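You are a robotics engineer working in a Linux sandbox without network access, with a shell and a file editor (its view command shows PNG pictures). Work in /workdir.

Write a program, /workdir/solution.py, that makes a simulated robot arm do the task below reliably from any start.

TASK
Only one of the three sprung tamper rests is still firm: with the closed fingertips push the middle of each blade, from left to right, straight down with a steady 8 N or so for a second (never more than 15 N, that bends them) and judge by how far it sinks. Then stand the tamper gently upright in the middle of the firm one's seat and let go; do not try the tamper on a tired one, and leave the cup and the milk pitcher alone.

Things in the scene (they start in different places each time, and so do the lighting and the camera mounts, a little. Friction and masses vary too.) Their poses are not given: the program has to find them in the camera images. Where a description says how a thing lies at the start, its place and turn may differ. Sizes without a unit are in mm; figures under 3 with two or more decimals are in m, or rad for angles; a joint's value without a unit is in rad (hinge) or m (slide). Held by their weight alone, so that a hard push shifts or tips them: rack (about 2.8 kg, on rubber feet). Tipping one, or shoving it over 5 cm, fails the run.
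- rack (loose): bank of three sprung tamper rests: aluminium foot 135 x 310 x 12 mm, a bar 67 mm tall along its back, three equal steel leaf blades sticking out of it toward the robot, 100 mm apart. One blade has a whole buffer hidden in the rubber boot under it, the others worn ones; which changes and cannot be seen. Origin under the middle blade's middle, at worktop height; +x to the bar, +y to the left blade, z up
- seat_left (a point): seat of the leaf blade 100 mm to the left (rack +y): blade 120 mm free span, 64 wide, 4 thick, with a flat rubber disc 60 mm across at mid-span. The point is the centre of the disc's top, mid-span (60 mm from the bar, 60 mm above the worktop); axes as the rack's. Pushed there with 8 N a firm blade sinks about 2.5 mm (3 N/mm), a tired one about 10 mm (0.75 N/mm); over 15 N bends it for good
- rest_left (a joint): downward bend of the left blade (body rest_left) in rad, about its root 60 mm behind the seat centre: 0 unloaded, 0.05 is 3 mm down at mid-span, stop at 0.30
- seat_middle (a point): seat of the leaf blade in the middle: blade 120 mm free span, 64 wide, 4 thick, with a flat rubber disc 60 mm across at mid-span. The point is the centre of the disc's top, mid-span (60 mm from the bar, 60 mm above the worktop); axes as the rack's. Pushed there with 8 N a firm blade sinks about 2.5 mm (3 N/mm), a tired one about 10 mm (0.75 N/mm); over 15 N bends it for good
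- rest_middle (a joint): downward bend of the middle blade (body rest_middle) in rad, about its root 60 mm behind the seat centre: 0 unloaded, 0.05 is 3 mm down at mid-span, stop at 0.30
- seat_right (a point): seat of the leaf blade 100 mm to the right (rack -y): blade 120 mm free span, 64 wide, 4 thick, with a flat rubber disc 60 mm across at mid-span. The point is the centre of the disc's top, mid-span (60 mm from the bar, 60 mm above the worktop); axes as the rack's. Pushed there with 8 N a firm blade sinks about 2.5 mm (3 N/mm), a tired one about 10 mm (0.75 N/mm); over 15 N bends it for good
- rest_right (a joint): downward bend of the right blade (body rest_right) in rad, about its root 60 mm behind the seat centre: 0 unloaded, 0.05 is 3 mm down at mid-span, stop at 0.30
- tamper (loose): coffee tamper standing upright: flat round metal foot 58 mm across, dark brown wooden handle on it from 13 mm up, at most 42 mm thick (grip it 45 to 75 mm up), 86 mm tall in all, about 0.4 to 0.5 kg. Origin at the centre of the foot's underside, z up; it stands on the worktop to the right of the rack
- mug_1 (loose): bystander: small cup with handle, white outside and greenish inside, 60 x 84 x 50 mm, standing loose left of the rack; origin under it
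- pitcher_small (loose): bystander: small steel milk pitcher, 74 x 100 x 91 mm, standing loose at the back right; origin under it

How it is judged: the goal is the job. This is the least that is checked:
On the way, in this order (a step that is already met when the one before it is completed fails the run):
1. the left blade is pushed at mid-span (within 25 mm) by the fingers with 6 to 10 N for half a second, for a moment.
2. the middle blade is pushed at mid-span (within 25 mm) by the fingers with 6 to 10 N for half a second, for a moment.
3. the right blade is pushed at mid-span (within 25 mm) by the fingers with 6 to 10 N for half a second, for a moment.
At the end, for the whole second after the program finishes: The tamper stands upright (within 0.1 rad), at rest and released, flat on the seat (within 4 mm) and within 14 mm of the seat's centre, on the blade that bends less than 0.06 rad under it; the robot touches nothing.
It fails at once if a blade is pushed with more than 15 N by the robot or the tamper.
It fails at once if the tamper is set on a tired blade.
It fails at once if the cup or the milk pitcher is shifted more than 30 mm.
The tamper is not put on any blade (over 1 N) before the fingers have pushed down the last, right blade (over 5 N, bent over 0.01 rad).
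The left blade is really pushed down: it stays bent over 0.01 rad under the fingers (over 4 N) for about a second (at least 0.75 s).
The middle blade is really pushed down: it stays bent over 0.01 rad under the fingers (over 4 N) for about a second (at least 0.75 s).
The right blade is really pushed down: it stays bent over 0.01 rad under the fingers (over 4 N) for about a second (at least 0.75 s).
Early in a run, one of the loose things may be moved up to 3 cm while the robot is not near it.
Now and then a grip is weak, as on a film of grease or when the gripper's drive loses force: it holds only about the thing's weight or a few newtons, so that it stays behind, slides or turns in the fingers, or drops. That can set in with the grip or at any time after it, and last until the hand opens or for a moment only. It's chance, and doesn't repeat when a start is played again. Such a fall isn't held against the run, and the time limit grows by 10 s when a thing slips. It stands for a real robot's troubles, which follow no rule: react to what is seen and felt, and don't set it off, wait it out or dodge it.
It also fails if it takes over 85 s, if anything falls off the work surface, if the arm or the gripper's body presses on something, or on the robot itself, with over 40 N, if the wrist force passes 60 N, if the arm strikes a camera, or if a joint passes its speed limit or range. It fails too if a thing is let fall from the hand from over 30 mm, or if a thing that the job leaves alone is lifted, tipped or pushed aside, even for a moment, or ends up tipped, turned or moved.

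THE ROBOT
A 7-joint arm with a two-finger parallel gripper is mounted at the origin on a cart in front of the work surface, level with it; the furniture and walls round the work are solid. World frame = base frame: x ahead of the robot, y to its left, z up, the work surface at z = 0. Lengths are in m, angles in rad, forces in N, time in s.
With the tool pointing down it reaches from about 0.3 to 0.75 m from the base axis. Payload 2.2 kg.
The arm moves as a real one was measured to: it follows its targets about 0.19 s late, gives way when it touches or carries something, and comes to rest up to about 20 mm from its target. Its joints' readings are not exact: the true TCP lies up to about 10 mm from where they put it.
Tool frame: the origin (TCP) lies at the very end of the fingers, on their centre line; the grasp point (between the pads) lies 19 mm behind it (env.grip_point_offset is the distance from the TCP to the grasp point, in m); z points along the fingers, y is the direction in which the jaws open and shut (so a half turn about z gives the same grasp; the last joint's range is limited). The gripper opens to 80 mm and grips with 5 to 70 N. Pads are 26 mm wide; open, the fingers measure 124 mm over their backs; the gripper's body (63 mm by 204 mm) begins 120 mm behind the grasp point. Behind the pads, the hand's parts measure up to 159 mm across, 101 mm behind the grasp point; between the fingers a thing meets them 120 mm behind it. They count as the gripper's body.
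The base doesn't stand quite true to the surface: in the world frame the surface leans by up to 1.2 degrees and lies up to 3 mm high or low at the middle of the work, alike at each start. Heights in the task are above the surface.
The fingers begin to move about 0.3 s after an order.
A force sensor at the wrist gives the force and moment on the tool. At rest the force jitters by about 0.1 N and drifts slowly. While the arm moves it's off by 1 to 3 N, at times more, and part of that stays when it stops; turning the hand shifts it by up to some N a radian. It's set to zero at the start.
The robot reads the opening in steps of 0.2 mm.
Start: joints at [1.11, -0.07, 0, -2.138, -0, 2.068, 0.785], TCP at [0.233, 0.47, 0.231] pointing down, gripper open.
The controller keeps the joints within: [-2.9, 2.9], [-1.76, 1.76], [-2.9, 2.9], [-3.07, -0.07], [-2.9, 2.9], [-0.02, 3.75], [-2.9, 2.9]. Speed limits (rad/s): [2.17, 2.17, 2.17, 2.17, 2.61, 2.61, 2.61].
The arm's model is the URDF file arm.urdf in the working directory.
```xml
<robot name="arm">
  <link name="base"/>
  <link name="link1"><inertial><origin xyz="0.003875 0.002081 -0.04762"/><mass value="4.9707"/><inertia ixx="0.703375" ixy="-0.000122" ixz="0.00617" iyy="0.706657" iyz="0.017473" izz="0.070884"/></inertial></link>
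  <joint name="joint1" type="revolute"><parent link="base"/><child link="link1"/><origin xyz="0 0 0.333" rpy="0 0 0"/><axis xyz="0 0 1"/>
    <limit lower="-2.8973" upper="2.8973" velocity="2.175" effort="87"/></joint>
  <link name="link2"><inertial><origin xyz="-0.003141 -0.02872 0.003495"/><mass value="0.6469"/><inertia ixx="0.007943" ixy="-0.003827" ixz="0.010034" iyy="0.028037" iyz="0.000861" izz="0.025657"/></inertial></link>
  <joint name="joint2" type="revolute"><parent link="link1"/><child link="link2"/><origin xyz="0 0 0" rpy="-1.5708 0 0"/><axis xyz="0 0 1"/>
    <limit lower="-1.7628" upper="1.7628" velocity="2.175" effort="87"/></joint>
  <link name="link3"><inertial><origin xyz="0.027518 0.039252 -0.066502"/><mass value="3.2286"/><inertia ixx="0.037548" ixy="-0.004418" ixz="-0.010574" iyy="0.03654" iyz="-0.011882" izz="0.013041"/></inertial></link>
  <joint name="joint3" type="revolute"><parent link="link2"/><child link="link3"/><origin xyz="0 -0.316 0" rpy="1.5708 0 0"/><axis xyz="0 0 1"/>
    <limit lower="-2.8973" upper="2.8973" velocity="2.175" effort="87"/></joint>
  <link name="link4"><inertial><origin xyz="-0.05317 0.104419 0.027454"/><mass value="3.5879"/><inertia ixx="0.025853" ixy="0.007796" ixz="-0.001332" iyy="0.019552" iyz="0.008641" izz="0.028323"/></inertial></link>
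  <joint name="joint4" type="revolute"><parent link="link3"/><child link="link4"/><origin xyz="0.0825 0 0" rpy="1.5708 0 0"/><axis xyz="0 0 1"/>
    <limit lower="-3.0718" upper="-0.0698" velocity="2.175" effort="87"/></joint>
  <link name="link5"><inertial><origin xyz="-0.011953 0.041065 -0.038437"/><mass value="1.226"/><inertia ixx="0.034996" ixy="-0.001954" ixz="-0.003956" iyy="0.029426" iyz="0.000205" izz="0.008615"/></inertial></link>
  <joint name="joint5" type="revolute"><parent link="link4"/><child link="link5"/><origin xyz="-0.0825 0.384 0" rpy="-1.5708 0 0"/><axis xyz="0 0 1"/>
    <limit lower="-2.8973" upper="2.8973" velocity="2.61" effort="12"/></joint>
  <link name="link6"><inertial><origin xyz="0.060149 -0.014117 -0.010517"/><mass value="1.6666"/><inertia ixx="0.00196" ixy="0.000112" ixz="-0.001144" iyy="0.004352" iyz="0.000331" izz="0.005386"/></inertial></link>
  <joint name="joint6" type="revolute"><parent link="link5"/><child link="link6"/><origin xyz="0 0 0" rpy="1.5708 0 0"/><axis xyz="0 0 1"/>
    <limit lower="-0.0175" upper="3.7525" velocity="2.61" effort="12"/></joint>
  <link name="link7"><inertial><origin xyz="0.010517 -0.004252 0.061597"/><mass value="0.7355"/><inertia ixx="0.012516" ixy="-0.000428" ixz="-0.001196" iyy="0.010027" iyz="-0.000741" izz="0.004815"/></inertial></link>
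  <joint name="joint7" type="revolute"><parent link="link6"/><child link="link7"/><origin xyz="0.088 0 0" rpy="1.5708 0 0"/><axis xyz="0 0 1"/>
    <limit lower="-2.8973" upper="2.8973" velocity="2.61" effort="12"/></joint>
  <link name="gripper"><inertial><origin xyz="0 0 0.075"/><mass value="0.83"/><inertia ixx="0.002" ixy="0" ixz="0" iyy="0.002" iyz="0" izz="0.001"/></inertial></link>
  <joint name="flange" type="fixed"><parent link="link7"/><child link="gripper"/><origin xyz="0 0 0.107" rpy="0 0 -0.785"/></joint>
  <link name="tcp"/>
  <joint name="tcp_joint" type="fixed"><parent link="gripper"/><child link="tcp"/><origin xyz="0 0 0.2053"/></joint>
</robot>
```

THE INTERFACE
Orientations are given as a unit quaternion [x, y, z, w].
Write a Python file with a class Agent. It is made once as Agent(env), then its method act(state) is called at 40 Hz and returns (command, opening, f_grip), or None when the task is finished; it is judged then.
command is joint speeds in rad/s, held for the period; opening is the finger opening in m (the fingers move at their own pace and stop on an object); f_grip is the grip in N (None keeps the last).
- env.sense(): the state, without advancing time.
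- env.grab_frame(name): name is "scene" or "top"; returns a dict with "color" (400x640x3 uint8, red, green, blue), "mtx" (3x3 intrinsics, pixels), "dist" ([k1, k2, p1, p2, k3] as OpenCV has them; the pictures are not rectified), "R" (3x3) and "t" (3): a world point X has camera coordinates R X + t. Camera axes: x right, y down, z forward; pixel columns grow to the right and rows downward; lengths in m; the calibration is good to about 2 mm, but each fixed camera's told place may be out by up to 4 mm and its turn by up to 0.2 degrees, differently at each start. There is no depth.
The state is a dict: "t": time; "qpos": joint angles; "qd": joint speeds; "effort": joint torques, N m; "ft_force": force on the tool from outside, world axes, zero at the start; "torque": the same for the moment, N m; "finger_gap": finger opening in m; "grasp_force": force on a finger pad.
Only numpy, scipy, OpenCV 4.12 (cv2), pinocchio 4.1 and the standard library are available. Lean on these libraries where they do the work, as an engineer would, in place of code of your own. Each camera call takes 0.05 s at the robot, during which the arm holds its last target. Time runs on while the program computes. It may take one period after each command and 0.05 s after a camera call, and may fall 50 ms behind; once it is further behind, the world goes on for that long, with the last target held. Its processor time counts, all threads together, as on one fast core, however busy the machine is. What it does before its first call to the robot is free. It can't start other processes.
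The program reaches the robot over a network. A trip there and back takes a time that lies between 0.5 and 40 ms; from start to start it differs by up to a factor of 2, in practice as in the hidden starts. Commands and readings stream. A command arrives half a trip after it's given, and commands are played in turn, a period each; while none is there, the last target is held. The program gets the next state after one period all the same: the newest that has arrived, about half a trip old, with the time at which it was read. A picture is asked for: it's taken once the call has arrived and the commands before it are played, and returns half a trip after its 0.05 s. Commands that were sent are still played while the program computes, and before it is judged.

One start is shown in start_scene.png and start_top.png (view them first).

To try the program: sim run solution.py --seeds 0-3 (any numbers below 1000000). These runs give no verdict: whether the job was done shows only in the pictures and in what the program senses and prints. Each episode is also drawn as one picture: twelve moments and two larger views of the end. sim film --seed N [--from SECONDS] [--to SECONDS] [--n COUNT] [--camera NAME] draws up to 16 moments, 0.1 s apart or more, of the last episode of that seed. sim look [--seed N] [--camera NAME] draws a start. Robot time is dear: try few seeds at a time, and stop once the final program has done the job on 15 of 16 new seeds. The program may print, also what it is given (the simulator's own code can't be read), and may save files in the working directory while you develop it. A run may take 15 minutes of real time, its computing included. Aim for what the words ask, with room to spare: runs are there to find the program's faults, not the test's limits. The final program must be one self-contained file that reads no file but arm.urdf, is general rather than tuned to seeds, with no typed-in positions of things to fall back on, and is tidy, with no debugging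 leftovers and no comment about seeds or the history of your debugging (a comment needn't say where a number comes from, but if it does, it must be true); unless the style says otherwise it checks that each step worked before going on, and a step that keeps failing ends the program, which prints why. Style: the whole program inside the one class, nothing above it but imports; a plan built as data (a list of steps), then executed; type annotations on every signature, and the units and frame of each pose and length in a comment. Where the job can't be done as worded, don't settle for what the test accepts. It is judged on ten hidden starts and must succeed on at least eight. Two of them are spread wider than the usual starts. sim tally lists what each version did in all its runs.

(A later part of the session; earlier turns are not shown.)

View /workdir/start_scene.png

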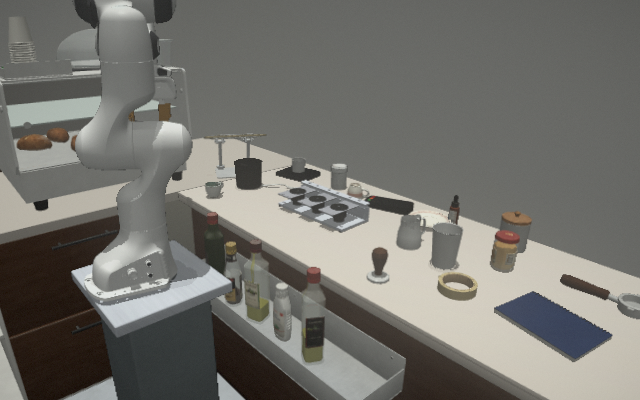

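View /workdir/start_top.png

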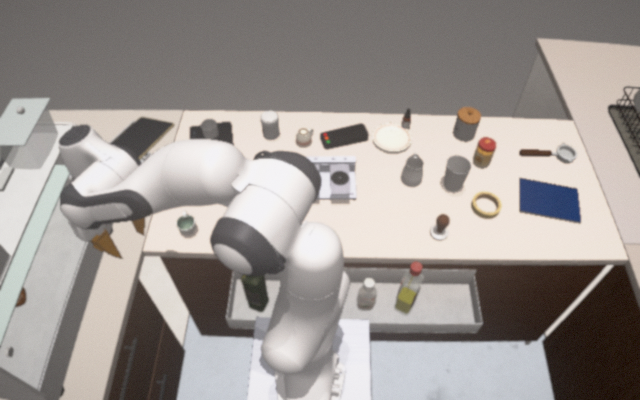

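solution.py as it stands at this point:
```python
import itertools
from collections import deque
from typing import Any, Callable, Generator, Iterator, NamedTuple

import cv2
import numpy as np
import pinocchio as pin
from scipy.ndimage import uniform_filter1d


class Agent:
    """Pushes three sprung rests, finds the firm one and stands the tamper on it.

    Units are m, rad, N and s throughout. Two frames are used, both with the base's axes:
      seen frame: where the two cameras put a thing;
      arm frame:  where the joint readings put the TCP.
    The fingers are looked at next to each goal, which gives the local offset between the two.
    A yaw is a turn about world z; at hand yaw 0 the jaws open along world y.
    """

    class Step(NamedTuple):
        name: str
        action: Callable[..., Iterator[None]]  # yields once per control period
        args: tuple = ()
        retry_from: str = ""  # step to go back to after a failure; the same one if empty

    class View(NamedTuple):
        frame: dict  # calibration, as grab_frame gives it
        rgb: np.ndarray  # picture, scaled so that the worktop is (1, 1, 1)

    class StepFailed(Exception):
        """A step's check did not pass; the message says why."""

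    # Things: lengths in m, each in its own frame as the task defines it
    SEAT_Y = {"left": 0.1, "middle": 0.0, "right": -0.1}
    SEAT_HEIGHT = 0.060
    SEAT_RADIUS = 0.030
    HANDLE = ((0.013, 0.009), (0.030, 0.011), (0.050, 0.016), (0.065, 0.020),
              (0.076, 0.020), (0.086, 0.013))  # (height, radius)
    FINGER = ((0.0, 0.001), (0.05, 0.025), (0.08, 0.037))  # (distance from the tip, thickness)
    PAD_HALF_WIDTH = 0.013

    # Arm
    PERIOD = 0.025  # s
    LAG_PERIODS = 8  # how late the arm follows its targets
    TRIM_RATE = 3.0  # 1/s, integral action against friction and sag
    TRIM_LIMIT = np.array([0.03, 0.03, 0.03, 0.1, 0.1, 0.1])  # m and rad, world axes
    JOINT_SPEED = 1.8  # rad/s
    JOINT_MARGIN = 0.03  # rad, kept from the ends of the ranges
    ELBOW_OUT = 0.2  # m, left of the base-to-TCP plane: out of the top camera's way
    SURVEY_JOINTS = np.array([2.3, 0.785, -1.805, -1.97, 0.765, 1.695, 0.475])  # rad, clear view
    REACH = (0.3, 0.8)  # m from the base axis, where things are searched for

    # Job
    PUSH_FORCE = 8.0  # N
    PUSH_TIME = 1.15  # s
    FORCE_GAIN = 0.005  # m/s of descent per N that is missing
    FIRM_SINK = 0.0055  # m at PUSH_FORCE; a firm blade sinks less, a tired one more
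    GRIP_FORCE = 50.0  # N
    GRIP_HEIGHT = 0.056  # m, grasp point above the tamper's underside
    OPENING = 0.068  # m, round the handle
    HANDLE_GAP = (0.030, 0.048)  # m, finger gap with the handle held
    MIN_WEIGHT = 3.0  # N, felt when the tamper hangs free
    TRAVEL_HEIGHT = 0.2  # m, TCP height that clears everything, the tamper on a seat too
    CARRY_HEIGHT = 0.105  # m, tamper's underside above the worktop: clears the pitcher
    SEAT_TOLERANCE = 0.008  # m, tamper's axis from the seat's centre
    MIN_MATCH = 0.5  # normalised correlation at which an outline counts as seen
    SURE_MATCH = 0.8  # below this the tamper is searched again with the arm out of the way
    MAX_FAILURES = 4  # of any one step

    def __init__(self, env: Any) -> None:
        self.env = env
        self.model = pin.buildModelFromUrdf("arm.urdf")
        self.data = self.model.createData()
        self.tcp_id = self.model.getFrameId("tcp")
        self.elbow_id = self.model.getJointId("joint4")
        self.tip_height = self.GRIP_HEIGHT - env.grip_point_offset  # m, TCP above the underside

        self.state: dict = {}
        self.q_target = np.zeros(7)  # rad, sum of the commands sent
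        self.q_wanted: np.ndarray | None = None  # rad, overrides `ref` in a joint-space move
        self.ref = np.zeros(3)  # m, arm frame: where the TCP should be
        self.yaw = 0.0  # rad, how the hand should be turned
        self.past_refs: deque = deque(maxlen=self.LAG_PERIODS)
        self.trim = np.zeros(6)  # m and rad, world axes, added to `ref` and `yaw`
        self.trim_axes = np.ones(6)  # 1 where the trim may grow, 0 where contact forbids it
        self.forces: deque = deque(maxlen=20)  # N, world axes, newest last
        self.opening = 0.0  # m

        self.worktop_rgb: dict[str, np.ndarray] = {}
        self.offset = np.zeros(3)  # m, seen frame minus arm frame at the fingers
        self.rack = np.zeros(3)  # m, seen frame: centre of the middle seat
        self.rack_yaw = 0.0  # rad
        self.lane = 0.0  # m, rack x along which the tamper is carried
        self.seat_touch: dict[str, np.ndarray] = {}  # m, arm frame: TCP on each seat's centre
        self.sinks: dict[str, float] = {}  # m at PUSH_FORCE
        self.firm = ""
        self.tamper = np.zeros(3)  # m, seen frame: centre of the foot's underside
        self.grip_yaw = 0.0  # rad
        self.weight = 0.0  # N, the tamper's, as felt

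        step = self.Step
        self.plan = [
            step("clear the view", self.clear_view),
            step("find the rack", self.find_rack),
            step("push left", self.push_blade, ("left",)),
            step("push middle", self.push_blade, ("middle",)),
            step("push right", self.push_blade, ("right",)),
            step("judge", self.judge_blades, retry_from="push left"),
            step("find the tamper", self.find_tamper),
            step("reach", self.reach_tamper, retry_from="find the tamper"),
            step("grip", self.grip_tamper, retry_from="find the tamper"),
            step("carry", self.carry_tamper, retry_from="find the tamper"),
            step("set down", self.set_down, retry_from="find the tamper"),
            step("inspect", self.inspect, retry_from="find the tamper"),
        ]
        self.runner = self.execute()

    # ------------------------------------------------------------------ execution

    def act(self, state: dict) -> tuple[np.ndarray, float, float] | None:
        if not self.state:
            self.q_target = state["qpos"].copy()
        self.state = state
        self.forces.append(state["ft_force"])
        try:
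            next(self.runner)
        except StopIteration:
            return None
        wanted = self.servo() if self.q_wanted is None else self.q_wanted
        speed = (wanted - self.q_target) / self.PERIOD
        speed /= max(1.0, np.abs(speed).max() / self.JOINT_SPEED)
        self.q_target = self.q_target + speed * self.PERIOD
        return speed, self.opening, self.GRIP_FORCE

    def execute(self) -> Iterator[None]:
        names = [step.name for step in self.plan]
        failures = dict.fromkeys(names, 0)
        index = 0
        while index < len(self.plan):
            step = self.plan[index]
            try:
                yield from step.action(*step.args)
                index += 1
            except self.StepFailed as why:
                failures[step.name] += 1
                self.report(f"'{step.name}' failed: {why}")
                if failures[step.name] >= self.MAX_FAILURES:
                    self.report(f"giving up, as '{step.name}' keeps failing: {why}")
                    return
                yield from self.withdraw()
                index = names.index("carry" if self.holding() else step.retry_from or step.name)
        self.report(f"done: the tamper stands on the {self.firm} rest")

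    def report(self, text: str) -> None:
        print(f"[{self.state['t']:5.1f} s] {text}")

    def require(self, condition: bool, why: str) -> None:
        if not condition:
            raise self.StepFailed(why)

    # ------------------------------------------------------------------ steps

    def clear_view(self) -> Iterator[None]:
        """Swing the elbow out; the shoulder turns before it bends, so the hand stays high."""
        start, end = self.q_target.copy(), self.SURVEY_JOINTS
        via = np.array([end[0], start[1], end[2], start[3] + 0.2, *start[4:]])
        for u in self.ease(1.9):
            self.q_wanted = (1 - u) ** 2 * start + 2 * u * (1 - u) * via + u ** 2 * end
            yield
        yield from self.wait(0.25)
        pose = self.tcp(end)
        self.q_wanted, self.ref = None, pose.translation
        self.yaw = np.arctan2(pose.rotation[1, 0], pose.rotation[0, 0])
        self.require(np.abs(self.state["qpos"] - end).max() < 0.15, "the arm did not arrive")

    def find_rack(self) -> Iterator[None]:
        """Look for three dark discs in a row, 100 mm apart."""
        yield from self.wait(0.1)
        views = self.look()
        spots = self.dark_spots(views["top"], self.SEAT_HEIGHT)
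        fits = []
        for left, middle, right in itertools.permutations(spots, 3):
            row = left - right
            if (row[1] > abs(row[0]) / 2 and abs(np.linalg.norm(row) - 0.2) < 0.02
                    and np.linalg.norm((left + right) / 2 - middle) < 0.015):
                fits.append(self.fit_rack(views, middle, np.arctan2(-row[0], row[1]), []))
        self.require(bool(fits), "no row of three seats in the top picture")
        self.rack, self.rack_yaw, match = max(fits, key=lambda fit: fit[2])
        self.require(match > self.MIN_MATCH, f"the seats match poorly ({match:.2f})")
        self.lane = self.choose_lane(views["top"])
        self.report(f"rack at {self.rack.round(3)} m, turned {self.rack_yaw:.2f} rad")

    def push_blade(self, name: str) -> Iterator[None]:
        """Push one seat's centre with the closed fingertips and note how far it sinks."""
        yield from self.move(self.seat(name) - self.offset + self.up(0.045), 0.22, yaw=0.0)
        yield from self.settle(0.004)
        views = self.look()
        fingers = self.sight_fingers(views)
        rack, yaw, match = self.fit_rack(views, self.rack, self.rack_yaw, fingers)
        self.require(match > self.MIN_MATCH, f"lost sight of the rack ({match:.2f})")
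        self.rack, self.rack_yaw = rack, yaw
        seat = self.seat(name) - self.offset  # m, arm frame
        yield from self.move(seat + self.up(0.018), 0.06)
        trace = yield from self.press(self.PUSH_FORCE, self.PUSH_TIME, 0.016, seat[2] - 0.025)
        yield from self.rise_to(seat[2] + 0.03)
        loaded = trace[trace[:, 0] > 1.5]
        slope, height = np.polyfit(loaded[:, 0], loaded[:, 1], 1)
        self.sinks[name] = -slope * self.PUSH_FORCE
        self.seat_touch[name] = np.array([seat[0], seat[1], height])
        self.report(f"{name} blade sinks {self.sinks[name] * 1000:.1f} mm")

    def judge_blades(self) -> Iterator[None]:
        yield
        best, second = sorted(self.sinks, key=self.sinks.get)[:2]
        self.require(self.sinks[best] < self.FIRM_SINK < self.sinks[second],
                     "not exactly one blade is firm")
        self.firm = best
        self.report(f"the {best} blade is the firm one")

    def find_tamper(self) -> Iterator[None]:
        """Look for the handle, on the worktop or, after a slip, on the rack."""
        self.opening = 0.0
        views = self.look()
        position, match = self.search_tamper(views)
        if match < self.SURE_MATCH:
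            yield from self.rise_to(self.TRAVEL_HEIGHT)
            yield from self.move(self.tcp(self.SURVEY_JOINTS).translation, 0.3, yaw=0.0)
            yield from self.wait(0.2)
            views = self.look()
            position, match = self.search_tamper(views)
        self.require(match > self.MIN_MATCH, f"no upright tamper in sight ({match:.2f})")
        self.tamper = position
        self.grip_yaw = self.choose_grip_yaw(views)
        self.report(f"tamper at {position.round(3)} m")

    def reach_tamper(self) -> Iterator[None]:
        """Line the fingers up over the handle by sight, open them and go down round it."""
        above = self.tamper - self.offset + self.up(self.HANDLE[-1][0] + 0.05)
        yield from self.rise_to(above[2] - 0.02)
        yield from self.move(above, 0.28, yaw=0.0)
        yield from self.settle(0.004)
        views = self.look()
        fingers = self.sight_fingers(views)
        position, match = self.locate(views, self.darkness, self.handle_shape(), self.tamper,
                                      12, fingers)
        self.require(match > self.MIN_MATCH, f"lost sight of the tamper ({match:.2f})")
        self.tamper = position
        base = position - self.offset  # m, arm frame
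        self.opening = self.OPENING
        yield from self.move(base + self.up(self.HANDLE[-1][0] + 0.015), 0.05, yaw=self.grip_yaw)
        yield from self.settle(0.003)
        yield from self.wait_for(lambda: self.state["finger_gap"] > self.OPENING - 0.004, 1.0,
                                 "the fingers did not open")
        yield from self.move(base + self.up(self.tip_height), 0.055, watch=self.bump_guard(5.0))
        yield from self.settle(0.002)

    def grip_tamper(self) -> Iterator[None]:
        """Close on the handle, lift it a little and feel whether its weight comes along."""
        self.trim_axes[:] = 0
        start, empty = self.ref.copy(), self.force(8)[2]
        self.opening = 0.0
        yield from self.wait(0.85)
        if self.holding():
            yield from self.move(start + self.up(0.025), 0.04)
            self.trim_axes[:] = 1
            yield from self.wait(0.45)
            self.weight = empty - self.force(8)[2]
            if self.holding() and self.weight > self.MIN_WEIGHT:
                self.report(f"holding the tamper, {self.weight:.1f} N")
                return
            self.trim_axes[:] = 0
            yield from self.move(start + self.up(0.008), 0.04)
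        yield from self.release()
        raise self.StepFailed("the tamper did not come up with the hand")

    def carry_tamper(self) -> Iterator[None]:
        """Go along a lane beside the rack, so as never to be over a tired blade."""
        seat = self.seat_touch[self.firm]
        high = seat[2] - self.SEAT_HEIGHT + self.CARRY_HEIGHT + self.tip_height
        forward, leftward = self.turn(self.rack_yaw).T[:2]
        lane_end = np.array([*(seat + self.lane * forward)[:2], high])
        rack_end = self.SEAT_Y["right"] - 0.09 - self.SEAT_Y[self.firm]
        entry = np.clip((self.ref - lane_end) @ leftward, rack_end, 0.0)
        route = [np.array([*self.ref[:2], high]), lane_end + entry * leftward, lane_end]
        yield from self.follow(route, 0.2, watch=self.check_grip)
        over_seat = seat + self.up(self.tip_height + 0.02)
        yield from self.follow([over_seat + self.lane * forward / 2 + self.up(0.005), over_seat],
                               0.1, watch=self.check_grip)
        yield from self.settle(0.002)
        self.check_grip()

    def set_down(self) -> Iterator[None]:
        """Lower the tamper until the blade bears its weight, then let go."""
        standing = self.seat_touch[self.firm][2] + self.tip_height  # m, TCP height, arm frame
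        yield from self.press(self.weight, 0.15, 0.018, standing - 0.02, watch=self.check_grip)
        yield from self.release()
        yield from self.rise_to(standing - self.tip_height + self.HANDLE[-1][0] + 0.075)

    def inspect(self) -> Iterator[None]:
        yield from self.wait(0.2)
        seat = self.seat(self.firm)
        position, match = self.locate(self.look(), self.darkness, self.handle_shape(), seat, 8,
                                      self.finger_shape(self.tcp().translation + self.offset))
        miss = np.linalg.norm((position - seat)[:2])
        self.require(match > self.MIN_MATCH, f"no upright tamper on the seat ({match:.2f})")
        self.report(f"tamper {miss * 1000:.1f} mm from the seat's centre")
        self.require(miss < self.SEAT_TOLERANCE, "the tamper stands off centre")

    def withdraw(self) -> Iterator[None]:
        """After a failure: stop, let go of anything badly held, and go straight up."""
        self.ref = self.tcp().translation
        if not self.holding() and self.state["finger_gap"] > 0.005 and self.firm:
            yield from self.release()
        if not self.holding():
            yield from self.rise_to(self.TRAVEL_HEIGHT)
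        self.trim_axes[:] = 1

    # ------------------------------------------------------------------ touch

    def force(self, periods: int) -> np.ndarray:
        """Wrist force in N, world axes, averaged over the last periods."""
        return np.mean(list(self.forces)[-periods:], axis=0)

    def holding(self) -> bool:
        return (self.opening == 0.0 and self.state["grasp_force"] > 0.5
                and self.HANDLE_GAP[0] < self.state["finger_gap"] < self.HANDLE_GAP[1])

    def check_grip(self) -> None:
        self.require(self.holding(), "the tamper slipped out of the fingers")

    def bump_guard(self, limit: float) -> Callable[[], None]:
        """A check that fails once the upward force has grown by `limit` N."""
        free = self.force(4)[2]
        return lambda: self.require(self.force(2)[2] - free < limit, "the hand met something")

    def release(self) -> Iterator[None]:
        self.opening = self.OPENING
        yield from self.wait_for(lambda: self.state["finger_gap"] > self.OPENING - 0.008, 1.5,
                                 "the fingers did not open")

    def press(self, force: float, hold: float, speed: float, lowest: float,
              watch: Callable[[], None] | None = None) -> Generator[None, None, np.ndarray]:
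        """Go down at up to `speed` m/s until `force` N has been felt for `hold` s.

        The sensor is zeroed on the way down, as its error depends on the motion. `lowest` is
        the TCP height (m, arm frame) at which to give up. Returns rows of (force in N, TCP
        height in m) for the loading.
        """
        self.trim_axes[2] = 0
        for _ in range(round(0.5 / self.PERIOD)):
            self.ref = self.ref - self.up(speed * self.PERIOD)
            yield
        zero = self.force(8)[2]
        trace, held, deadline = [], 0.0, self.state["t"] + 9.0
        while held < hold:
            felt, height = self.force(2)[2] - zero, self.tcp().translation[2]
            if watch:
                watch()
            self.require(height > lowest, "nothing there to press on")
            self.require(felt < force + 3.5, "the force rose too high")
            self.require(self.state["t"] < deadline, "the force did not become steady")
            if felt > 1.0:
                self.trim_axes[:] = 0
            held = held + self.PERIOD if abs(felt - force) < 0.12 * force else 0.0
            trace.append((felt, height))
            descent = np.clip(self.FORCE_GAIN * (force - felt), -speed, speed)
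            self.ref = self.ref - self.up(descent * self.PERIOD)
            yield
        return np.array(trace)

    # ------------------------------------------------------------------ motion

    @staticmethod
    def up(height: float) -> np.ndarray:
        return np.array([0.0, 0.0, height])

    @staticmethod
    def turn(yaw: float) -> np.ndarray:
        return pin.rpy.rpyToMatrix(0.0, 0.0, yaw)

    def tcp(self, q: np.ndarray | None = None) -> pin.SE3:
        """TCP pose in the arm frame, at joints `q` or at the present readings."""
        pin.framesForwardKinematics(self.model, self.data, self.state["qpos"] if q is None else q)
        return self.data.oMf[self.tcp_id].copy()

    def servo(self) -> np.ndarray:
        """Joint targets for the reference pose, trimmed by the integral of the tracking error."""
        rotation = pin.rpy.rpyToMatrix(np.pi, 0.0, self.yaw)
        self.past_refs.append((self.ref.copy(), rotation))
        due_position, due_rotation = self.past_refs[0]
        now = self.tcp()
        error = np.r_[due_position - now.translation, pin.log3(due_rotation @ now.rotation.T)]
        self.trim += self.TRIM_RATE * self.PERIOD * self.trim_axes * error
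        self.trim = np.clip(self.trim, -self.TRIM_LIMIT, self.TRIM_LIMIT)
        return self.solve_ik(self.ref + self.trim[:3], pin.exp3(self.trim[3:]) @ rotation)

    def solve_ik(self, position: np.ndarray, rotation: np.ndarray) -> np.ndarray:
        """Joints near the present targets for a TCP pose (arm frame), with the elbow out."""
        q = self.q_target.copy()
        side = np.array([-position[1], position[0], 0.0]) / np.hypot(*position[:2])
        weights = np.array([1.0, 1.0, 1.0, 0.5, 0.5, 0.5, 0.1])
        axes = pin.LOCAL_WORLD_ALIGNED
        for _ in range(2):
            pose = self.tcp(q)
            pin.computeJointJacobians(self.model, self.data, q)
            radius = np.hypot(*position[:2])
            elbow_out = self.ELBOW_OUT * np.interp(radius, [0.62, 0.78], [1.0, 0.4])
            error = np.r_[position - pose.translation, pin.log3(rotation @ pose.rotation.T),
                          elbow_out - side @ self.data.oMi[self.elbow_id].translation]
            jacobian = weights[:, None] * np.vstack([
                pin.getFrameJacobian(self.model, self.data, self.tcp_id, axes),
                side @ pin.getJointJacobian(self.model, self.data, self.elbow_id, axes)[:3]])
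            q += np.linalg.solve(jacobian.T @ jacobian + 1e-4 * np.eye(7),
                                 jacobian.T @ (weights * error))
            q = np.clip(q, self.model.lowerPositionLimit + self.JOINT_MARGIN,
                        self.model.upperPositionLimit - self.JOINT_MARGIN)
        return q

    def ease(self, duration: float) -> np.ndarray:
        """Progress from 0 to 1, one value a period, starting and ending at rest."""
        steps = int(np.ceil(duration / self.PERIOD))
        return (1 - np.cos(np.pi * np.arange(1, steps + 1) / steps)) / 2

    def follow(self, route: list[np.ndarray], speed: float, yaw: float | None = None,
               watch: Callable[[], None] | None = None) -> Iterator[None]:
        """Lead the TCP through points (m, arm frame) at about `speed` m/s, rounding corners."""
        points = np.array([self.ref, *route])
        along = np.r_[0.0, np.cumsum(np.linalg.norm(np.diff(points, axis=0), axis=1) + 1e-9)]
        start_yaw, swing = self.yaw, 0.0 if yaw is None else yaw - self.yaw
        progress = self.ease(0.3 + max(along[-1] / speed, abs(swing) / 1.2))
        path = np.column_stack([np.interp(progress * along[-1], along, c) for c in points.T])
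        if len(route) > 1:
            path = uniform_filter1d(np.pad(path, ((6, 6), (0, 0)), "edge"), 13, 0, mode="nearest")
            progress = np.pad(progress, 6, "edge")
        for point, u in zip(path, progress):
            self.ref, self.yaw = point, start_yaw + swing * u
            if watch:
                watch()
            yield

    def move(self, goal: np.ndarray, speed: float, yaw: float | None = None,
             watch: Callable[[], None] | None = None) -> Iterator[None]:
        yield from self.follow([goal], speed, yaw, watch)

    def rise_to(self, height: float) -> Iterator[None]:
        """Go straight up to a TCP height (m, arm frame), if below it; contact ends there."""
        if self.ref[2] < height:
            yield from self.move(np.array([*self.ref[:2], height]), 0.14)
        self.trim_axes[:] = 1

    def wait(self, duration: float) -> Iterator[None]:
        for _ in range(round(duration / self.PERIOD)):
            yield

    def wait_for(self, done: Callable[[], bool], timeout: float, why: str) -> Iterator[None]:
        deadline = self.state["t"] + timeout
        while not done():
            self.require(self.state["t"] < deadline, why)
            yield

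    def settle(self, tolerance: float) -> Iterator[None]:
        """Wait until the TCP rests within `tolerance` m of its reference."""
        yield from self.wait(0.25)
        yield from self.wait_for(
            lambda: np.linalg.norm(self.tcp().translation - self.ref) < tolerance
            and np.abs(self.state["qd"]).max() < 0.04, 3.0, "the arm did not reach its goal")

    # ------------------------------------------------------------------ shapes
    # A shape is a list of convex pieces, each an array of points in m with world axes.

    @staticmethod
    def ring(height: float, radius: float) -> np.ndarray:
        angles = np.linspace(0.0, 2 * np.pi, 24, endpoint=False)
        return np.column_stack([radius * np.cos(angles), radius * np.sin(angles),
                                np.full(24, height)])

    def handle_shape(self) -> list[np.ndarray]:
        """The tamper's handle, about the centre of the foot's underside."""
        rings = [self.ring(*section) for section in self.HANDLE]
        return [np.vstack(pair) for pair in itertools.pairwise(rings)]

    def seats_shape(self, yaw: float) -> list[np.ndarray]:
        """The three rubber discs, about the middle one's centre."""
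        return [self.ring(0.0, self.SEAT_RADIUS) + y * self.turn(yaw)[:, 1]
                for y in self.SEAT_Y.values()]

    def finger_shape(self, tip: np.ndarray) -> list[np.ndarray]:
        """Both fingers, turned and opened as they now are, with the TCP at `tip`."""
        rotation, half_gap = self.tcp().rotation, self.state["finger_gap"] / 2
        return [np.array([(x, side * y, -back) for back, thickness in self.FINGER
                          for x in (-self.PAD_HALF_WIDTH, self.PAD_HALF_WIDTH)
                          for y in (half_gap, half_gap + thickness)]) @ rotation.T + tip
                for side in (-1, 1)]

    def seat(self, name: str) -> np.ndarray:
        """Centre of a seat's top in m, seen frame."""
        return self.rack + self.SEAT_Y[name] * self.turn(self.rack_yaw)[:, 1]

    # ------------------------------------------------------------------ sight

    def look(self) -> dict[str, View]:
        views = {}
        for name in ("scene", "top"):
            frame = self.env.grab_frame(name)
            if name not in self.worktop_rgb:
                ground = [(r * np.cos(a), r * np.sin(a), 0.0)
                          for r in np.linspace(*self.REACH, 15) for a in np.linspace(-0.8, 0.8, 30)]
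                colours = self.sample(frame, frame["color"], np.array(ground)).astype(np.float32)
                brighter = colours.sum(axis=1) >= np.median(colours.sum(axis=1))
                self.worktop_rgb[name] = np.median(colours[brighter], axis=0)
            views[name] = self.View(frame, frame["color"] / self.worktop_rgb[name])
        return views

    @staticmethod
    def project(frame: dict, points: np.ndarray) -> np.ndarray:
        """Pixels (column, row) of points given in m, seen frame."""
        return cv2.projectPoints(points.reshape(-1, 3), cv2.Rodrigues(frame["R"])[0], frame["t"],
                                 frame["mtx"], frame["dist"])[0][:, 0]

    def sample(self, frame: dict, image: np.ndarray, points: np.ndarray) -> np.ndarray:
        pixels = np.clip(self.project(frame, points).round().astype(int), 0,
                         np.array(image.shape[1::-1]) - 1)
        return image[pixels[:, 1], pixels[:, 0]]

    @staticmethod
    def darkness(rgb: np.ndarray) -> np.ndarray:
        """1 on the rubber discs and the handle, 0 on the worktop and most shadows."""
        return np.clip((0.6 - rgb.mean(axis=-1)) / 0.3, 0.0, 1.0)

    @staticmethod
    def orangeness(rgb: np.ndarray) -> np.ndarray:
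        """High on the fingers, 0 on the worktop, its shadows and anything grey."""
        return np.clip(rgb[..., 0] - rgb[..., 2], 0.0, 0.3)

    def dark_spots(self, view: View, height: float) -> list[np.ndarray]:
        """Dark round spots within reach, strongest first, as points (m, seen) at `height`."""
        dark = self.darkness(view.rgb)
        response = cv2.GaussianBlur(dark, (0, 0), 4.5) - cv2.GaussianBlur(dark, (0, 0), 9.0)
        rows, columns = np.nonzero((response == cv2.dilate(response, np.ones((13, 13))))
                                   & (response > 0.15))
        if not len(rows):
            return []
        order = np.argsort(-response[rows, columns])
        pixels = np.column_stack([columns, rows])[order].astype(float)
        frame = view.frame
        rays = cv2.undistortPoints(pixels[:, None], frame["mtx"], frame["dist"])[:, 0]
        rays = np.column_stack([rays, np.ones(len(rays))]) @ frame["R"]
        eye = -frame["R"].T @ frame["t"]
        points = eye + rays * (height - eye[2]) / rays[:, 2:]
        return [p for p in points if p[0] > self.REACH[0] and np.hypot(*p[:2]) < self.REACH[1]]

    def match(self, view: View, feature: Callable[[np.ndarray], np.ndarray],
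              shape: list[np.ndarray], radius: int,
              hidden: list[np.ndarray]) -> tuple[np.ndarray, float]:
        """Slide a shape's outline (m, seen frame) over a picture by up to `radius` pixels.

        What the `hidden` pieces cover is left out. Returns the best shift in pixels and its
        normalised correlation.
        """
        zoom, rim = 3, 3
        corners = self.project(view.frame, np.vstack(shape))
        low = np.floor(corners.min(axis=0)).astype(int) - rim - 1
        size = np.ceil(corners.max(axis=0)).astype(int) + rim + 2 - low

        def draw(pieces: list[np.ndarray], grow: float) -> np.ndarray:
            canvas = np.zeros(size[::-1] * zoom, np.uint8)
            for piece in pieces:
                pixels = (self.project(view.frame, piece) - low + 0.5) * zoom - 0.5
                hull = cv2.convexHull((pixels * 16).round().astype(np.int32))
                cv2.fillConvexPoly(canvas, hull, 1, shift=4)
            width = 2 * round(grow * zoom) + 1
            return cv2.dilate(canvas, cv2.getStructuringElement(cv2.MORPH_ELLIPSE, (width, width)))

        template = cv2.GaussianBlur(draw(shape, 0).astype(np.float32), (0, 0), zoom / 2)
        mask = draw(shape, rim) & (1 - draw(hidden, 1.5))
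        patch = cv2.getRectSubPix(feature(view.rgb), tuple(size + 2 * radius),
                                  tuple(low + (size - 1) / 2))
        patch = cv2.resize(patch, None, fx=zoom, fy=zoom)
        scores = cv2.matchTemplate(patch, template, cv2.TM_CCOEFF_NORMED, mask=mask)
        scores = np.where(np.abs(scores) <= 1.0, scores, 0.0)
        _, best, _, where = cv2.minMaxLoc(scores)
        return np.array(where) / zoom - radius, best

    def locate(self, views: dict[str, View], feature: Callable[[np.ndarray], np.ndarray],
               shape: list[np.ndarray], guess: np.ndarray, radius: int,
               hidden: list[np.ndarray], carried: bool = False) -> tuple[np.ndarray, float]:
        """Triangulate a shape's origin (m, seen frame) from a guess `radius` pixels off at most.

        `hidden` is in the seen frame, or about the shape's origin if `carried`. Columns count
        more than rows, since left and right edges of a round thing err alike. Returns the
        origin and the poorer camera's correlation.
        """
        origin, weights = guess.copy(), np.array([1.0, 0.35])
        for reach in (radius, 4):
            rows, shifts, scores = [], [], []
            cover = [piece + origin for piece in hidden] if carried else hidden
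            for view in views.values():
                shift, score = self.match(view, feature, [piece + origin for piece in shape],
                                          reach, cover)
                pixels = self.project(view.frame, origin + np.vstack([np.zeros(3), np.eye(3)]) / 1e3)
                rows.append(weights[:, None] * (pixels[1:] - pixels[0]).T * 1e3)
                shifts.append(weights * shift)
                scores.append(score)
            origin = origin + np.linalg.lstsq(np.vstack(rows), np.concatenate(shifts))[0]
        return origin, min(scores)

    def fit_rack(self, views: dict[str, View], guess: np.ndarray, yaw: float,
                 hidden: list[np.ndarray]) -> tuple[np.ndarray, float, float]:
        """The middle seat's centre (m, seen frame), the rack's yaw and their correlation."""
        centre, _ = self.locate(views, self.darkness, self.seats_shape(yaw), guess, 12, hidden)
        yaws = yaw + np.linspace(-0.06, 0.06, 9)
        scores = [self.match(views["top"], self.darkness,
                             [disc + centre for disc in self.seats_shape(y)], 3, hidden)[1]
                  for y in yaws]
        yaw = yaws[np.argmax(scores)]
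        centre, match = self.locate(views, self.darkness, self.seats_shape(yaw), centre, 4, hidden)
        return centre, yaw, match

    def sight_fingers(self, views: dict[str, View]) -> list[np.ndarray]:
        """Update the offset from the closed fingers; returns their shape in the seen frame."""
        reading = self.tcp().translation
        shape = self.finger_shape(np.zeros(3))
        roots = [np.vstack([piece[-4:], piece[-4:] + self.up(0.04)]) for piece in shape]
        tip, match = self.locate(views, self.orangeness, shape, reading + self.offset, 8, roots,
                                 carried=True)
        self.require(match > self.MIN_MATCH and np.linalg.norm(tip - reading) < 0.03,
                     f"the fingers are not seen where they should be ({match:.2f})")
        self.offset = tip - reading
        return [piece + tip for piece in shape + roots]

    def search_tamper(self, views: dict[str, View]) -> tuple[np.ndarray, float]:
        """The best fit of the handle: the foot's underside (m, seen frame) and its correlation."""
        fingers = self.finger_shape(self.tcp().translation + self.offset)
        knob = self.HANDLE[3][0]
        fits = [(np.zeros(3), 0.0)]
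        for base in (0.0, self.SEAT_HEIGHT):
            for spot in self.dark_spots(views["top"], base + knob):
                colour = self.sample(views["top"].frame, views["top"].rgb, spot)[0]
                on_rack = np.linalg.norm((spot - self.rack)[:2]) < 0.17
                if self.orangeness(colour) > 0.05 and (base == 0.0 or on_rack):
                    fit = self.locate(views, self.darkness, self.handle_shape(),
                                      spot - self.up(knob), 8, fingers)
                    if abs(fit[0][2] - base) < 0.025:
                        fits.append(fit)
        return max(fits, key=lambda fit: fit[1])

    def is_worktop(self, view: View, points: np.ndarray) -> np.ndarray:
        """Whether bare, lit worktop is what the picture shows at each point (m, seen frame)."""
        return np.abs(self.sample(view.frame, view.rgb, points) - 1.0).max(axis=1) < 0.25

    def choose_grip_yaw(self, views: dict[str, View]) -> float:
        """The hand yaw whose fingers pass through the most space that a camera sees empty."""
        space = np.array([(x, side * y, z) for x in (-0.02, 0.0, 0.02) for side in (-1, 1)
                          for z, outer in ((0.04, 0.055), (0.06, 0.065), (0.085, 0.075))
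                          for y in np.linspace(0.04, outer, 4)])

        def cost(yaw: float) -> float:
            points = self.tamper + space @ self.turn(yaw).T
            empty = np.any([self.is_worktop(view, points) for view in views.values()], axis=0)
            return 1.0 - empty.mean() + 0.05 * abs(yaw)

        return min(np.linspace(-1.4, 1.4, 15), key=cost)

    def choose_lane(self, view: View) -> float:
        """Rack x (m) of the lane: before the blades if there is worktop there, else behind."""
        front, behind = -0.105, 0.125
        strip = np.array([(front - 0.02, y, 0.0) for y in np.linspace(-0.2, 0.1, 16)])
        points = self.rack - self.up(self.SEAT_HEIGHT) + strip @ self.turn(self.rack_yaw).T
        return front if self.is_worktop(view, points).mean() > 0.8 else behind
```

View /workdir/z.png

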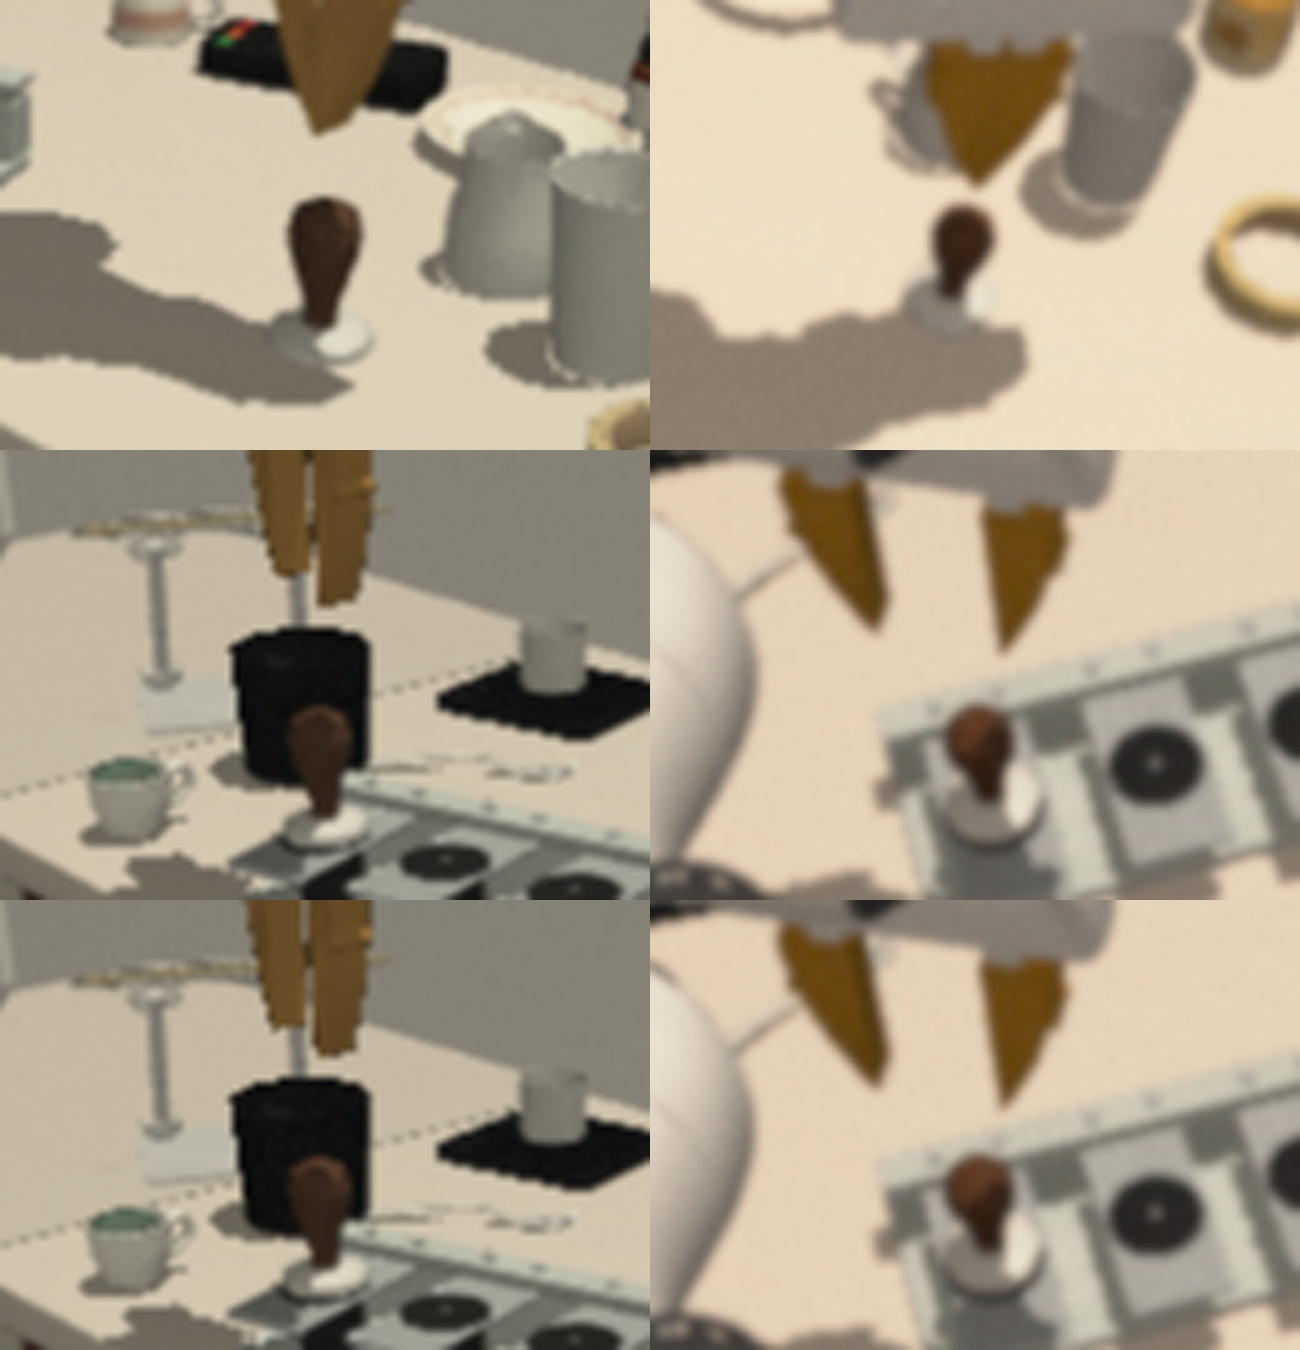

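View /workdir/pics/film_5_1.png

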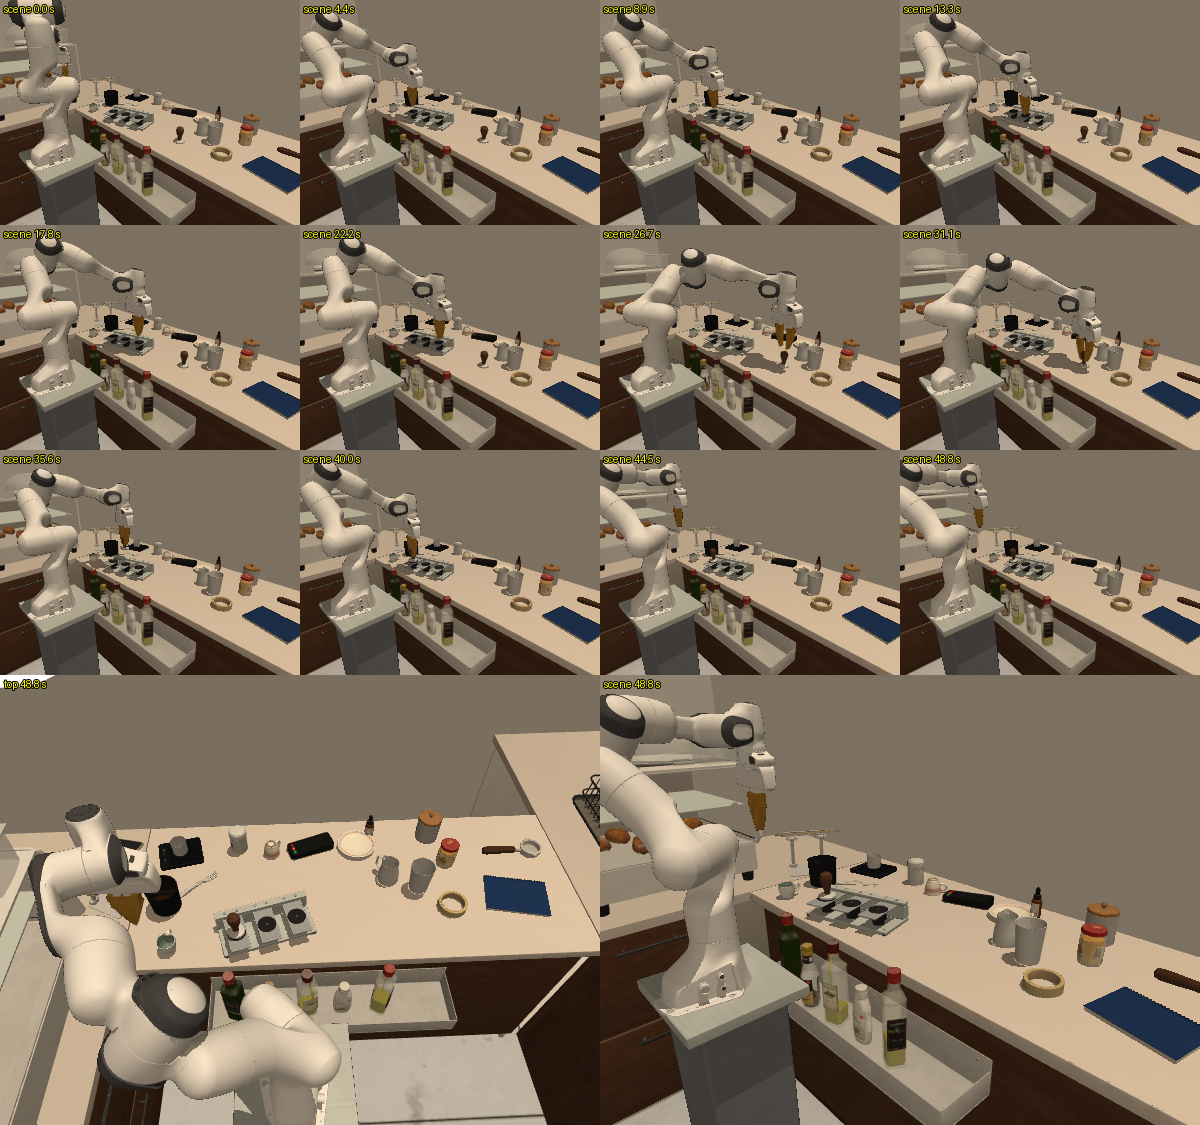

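```bash
cd /workdir; python3 - <<'E'
s=open('solution.py').read()
def rep(a,b,n=1):
    global s
    assert s.count(a)>=1,a
    s=s.replace(a,b)
rep("self.darkness, self.handle_shape()","self.brownness, self.handle_shape()")
rep('''    @staticmethod
    def orangeness''','''    def brownness(self, rgb: np.ndarray) -> np.ndarray:
        """1 on the handle, 0 on anything light, grey or black."""
        return self.darkness(rgb) * np.clip((rgb[..., 0] - rgb[..., 2] - 0.005) / 0.035, 0.0, 1.0)

    @staticmethod
    def orangeness''')
rep('''((0.013, 0.009), (0.030, 0.011), (0.050, 0.016), (0.065, 0.020),
              (0.076, 0.020), (0.086, 0.013))''','''((0.013, 0.008), (0.030, 0.010), (0.050, 0.015), (0.065, 0.019),
              (0.076, 0.019), (0.086, 0.012))''')
rep('''        zero = self.force(8)[2]
''','''        zero = self.force(8)
''')
rep('''            felt, height = self.force(2)[2] - zero, self.tcp().translation[2]
''','''            load, height = self.force(2) - zero, self.tcp().translation[2]
            felt = load[2]
''')
rep('''            descent = np.clip(self.FORCE_GAIN * (force - felt), -speed, speed)
            self.ref = self.ref - self.up(descent * self.PERIOD)
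''','''            velocity = np.clip(self.FORCE_GAIN * (load - self.up(force)), -speed, speed)
            self.ref = self.ref + velocity * self.PERIOD * (1 - self.trim_axes[:3])
''')
rep('''The sensor is zeroed on the way down, as its error depends on the motion. `lowest` is
        the TCP height (m, arm frame) at which to give up. Returns rows of (force in N, TCP
        height in m) for the loading.''','''The sensor is zeroed on the way down, as its error depends on the motion. In contact
        the hand yields sideways, so that the push is straight down. `lowest` is the TCP height
        (m, arm frame) at which to give up. Returns rows of (force in N, TCP height in m).''')
rep("FORCE_GAIN = 0.005  # m/s of descent per N that is missing","FORCE_GAIN = 0.0038  # m/s per N of force error")
rep("0.016, seat[2]","0.014, seat[2]")
rep('''        if self.ref[2] < height:
            yield from self.move(np.array([*self.ref[:2], height]), 0.14)
        self.trim_axes[:] = 1
''','''        if not self.trim_axes[0]:
            here = self.tcp().translation
            self.trim[:2] += self.ref[:2] - here[:2]
            self.ref = np.array([*here[:2], self.ref[2]])
            self.past_refs.clear()
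        self.trim_axes[:] = 1, 1, 0, 1, 1, 1
        if self.ref[2] < height:
            yield from self.move(np.array([*self.ref[:2], height]), speed)
        self.trim_axes[:] = 1
''')
rep("def rise_to(self, height: float)","def rise_to(self, height: float, speed: float = 0.12)")
rep("self.rise_to(seat[2] + 0.03)","self.rise_to(seat[2] + 0.035, 0.08)")
rep("self.HANDLE[-1][0] + 0.075)","self.HANDLE[-1][0] + 0.06, 0.06)")
rep("self.rise_to(above[2] - 0.02)","self.rise_to(above[2])")
rep("self.move(above, 0.28,","self.move(above, 0.22,")
rep("CARRY_HEIGHT = 0.105","CARRY_HEIGHT = 0.115")
rep('''        self.opening = self.OPENING
        yield from self.wait_for(lambda: self.state["finger_gap"] > self.OPENING - 0.008, 1.5,''','''        self.opening = self.OPENING + 0.006
        yield from self.wait_for(lambda: self.state["finger_gap"] > self.OPENING - 0.004, 1.5,''')
rep('''        strip = np.array([(front - 0.02, y, 0.0) for y in np.linspace(-0.2, 0.1, 16)])
        points = self.rack - self.up(self.SEAT_HEIGHT) + strip @ self.turn(self.rack_yaw).T
        return front if self.is_worktop(view, points).mean() > 0.8 else behind
''','''        ends = np.array([(front, -0.19, 0.0), (front, 0.1, 0.0)]) @ self.turn(self.rack_yaw).T
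        edge = ends[:, 0].min() - 0.02
        strip = np.array([(edge, y, -self.SEAT_HEIGHT) for y in np.linspace(-0.4, 0.1, 30)])
        return front if self.is_worktop(view, self.rack + strip).mean() > 0.5 else behind
''')
open('solution.py','w').write(s)
s=open('devtail.py').read()
s=s.replace("    def act(","    def set_down(s):\n        s.look(); yield from super().set_down()\n    def act(")
open('devtail.py','w').write(s)
E
cat > off2.py <<'E'
import pickle,numpy as np,time,sys,glob,cv2
from solution import Agent
np.set_printoptions(precision=1,suppress=True)
class Env:
    grip_point_offset=.0189
    def grab_frame(s,n): return s.F[n]
for fn in sys.argv[1:]:
    fr,_=pickle.load(open(fn,'rb')); e=Env(); a=Agent(e); print(fn)
    for st,F,off,rack,yaw,tam in fr[:8]:
        e.F=F; a.state=st; a.offset,a.rack,a.rack_yaw=off,rack,yaw; v=a.look()
        p,m=a.search_tamper(v); print(round(st['t'],1),p*1e3,round(m,2),[round(a.match(x,a.brownness,[q+p for q in a.handle_shape()],3,[])[1],2) for x in v.values()] if m else '', a.choose_lane(v['top']))
E
python3 off2.py data/r*.pkl
```

```text
data/r1799225036.408_1267.pkl
2.2 [ 520.8 -324.2   -7.2] 0.93 [0.96, 0.93] -0.105
4.8 [ 544.7 -334.4   -7.1] 0.93 [0.97, 0.93] 0.125
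10.8 [ 543.6 -334.2   -7.2] 0.93 [0.97, 0.93] 0.125
17.3 [ 544.6 -334.5   -7.5] 0.93 [0.97, 0.93] 0.125
21.9 [ 544.7 -334.4   -7.1] 0.93 [0.97, 0.93] 0.125
25.8 [ 544.5 -334.3   -7.1] 0.93 [0.97, 0.92] 0.125
42.6 [444.9 171.5  62. ] 0.94 [0.95, 0.94] 0.125
42.6 [444.2 170.4  62.7] 0.94 [0.95, 0.94] 0.125
data/r1799225036.410_1265.pkl
2.2 [ 537.9 -346.9   -1.7] 0.93 [0.95, 0.93] 0.125
5.6 [ 541.1 -364.4   -2.1] 0.93 [0.96, 0.93] -0.105
12.6 [ 541.1 -364.4   -2.1] 0.93 [0.96, 0.93] -0.105
19.2 [ 541.1 -364.4   -2.1] 0.93 [0.96, 0.93] -0.105
24.3 [ 541.1 -364.4   -2.1] 0.92 [0.96, 0.92] -0.105
28.2 [ 541.3 -363.4   -2.4] 0.97 [0.97, 0.97] -0.105
45.5 [583.   72.9  65. ] 0.94 [0.96, 0.94] -0.105
```

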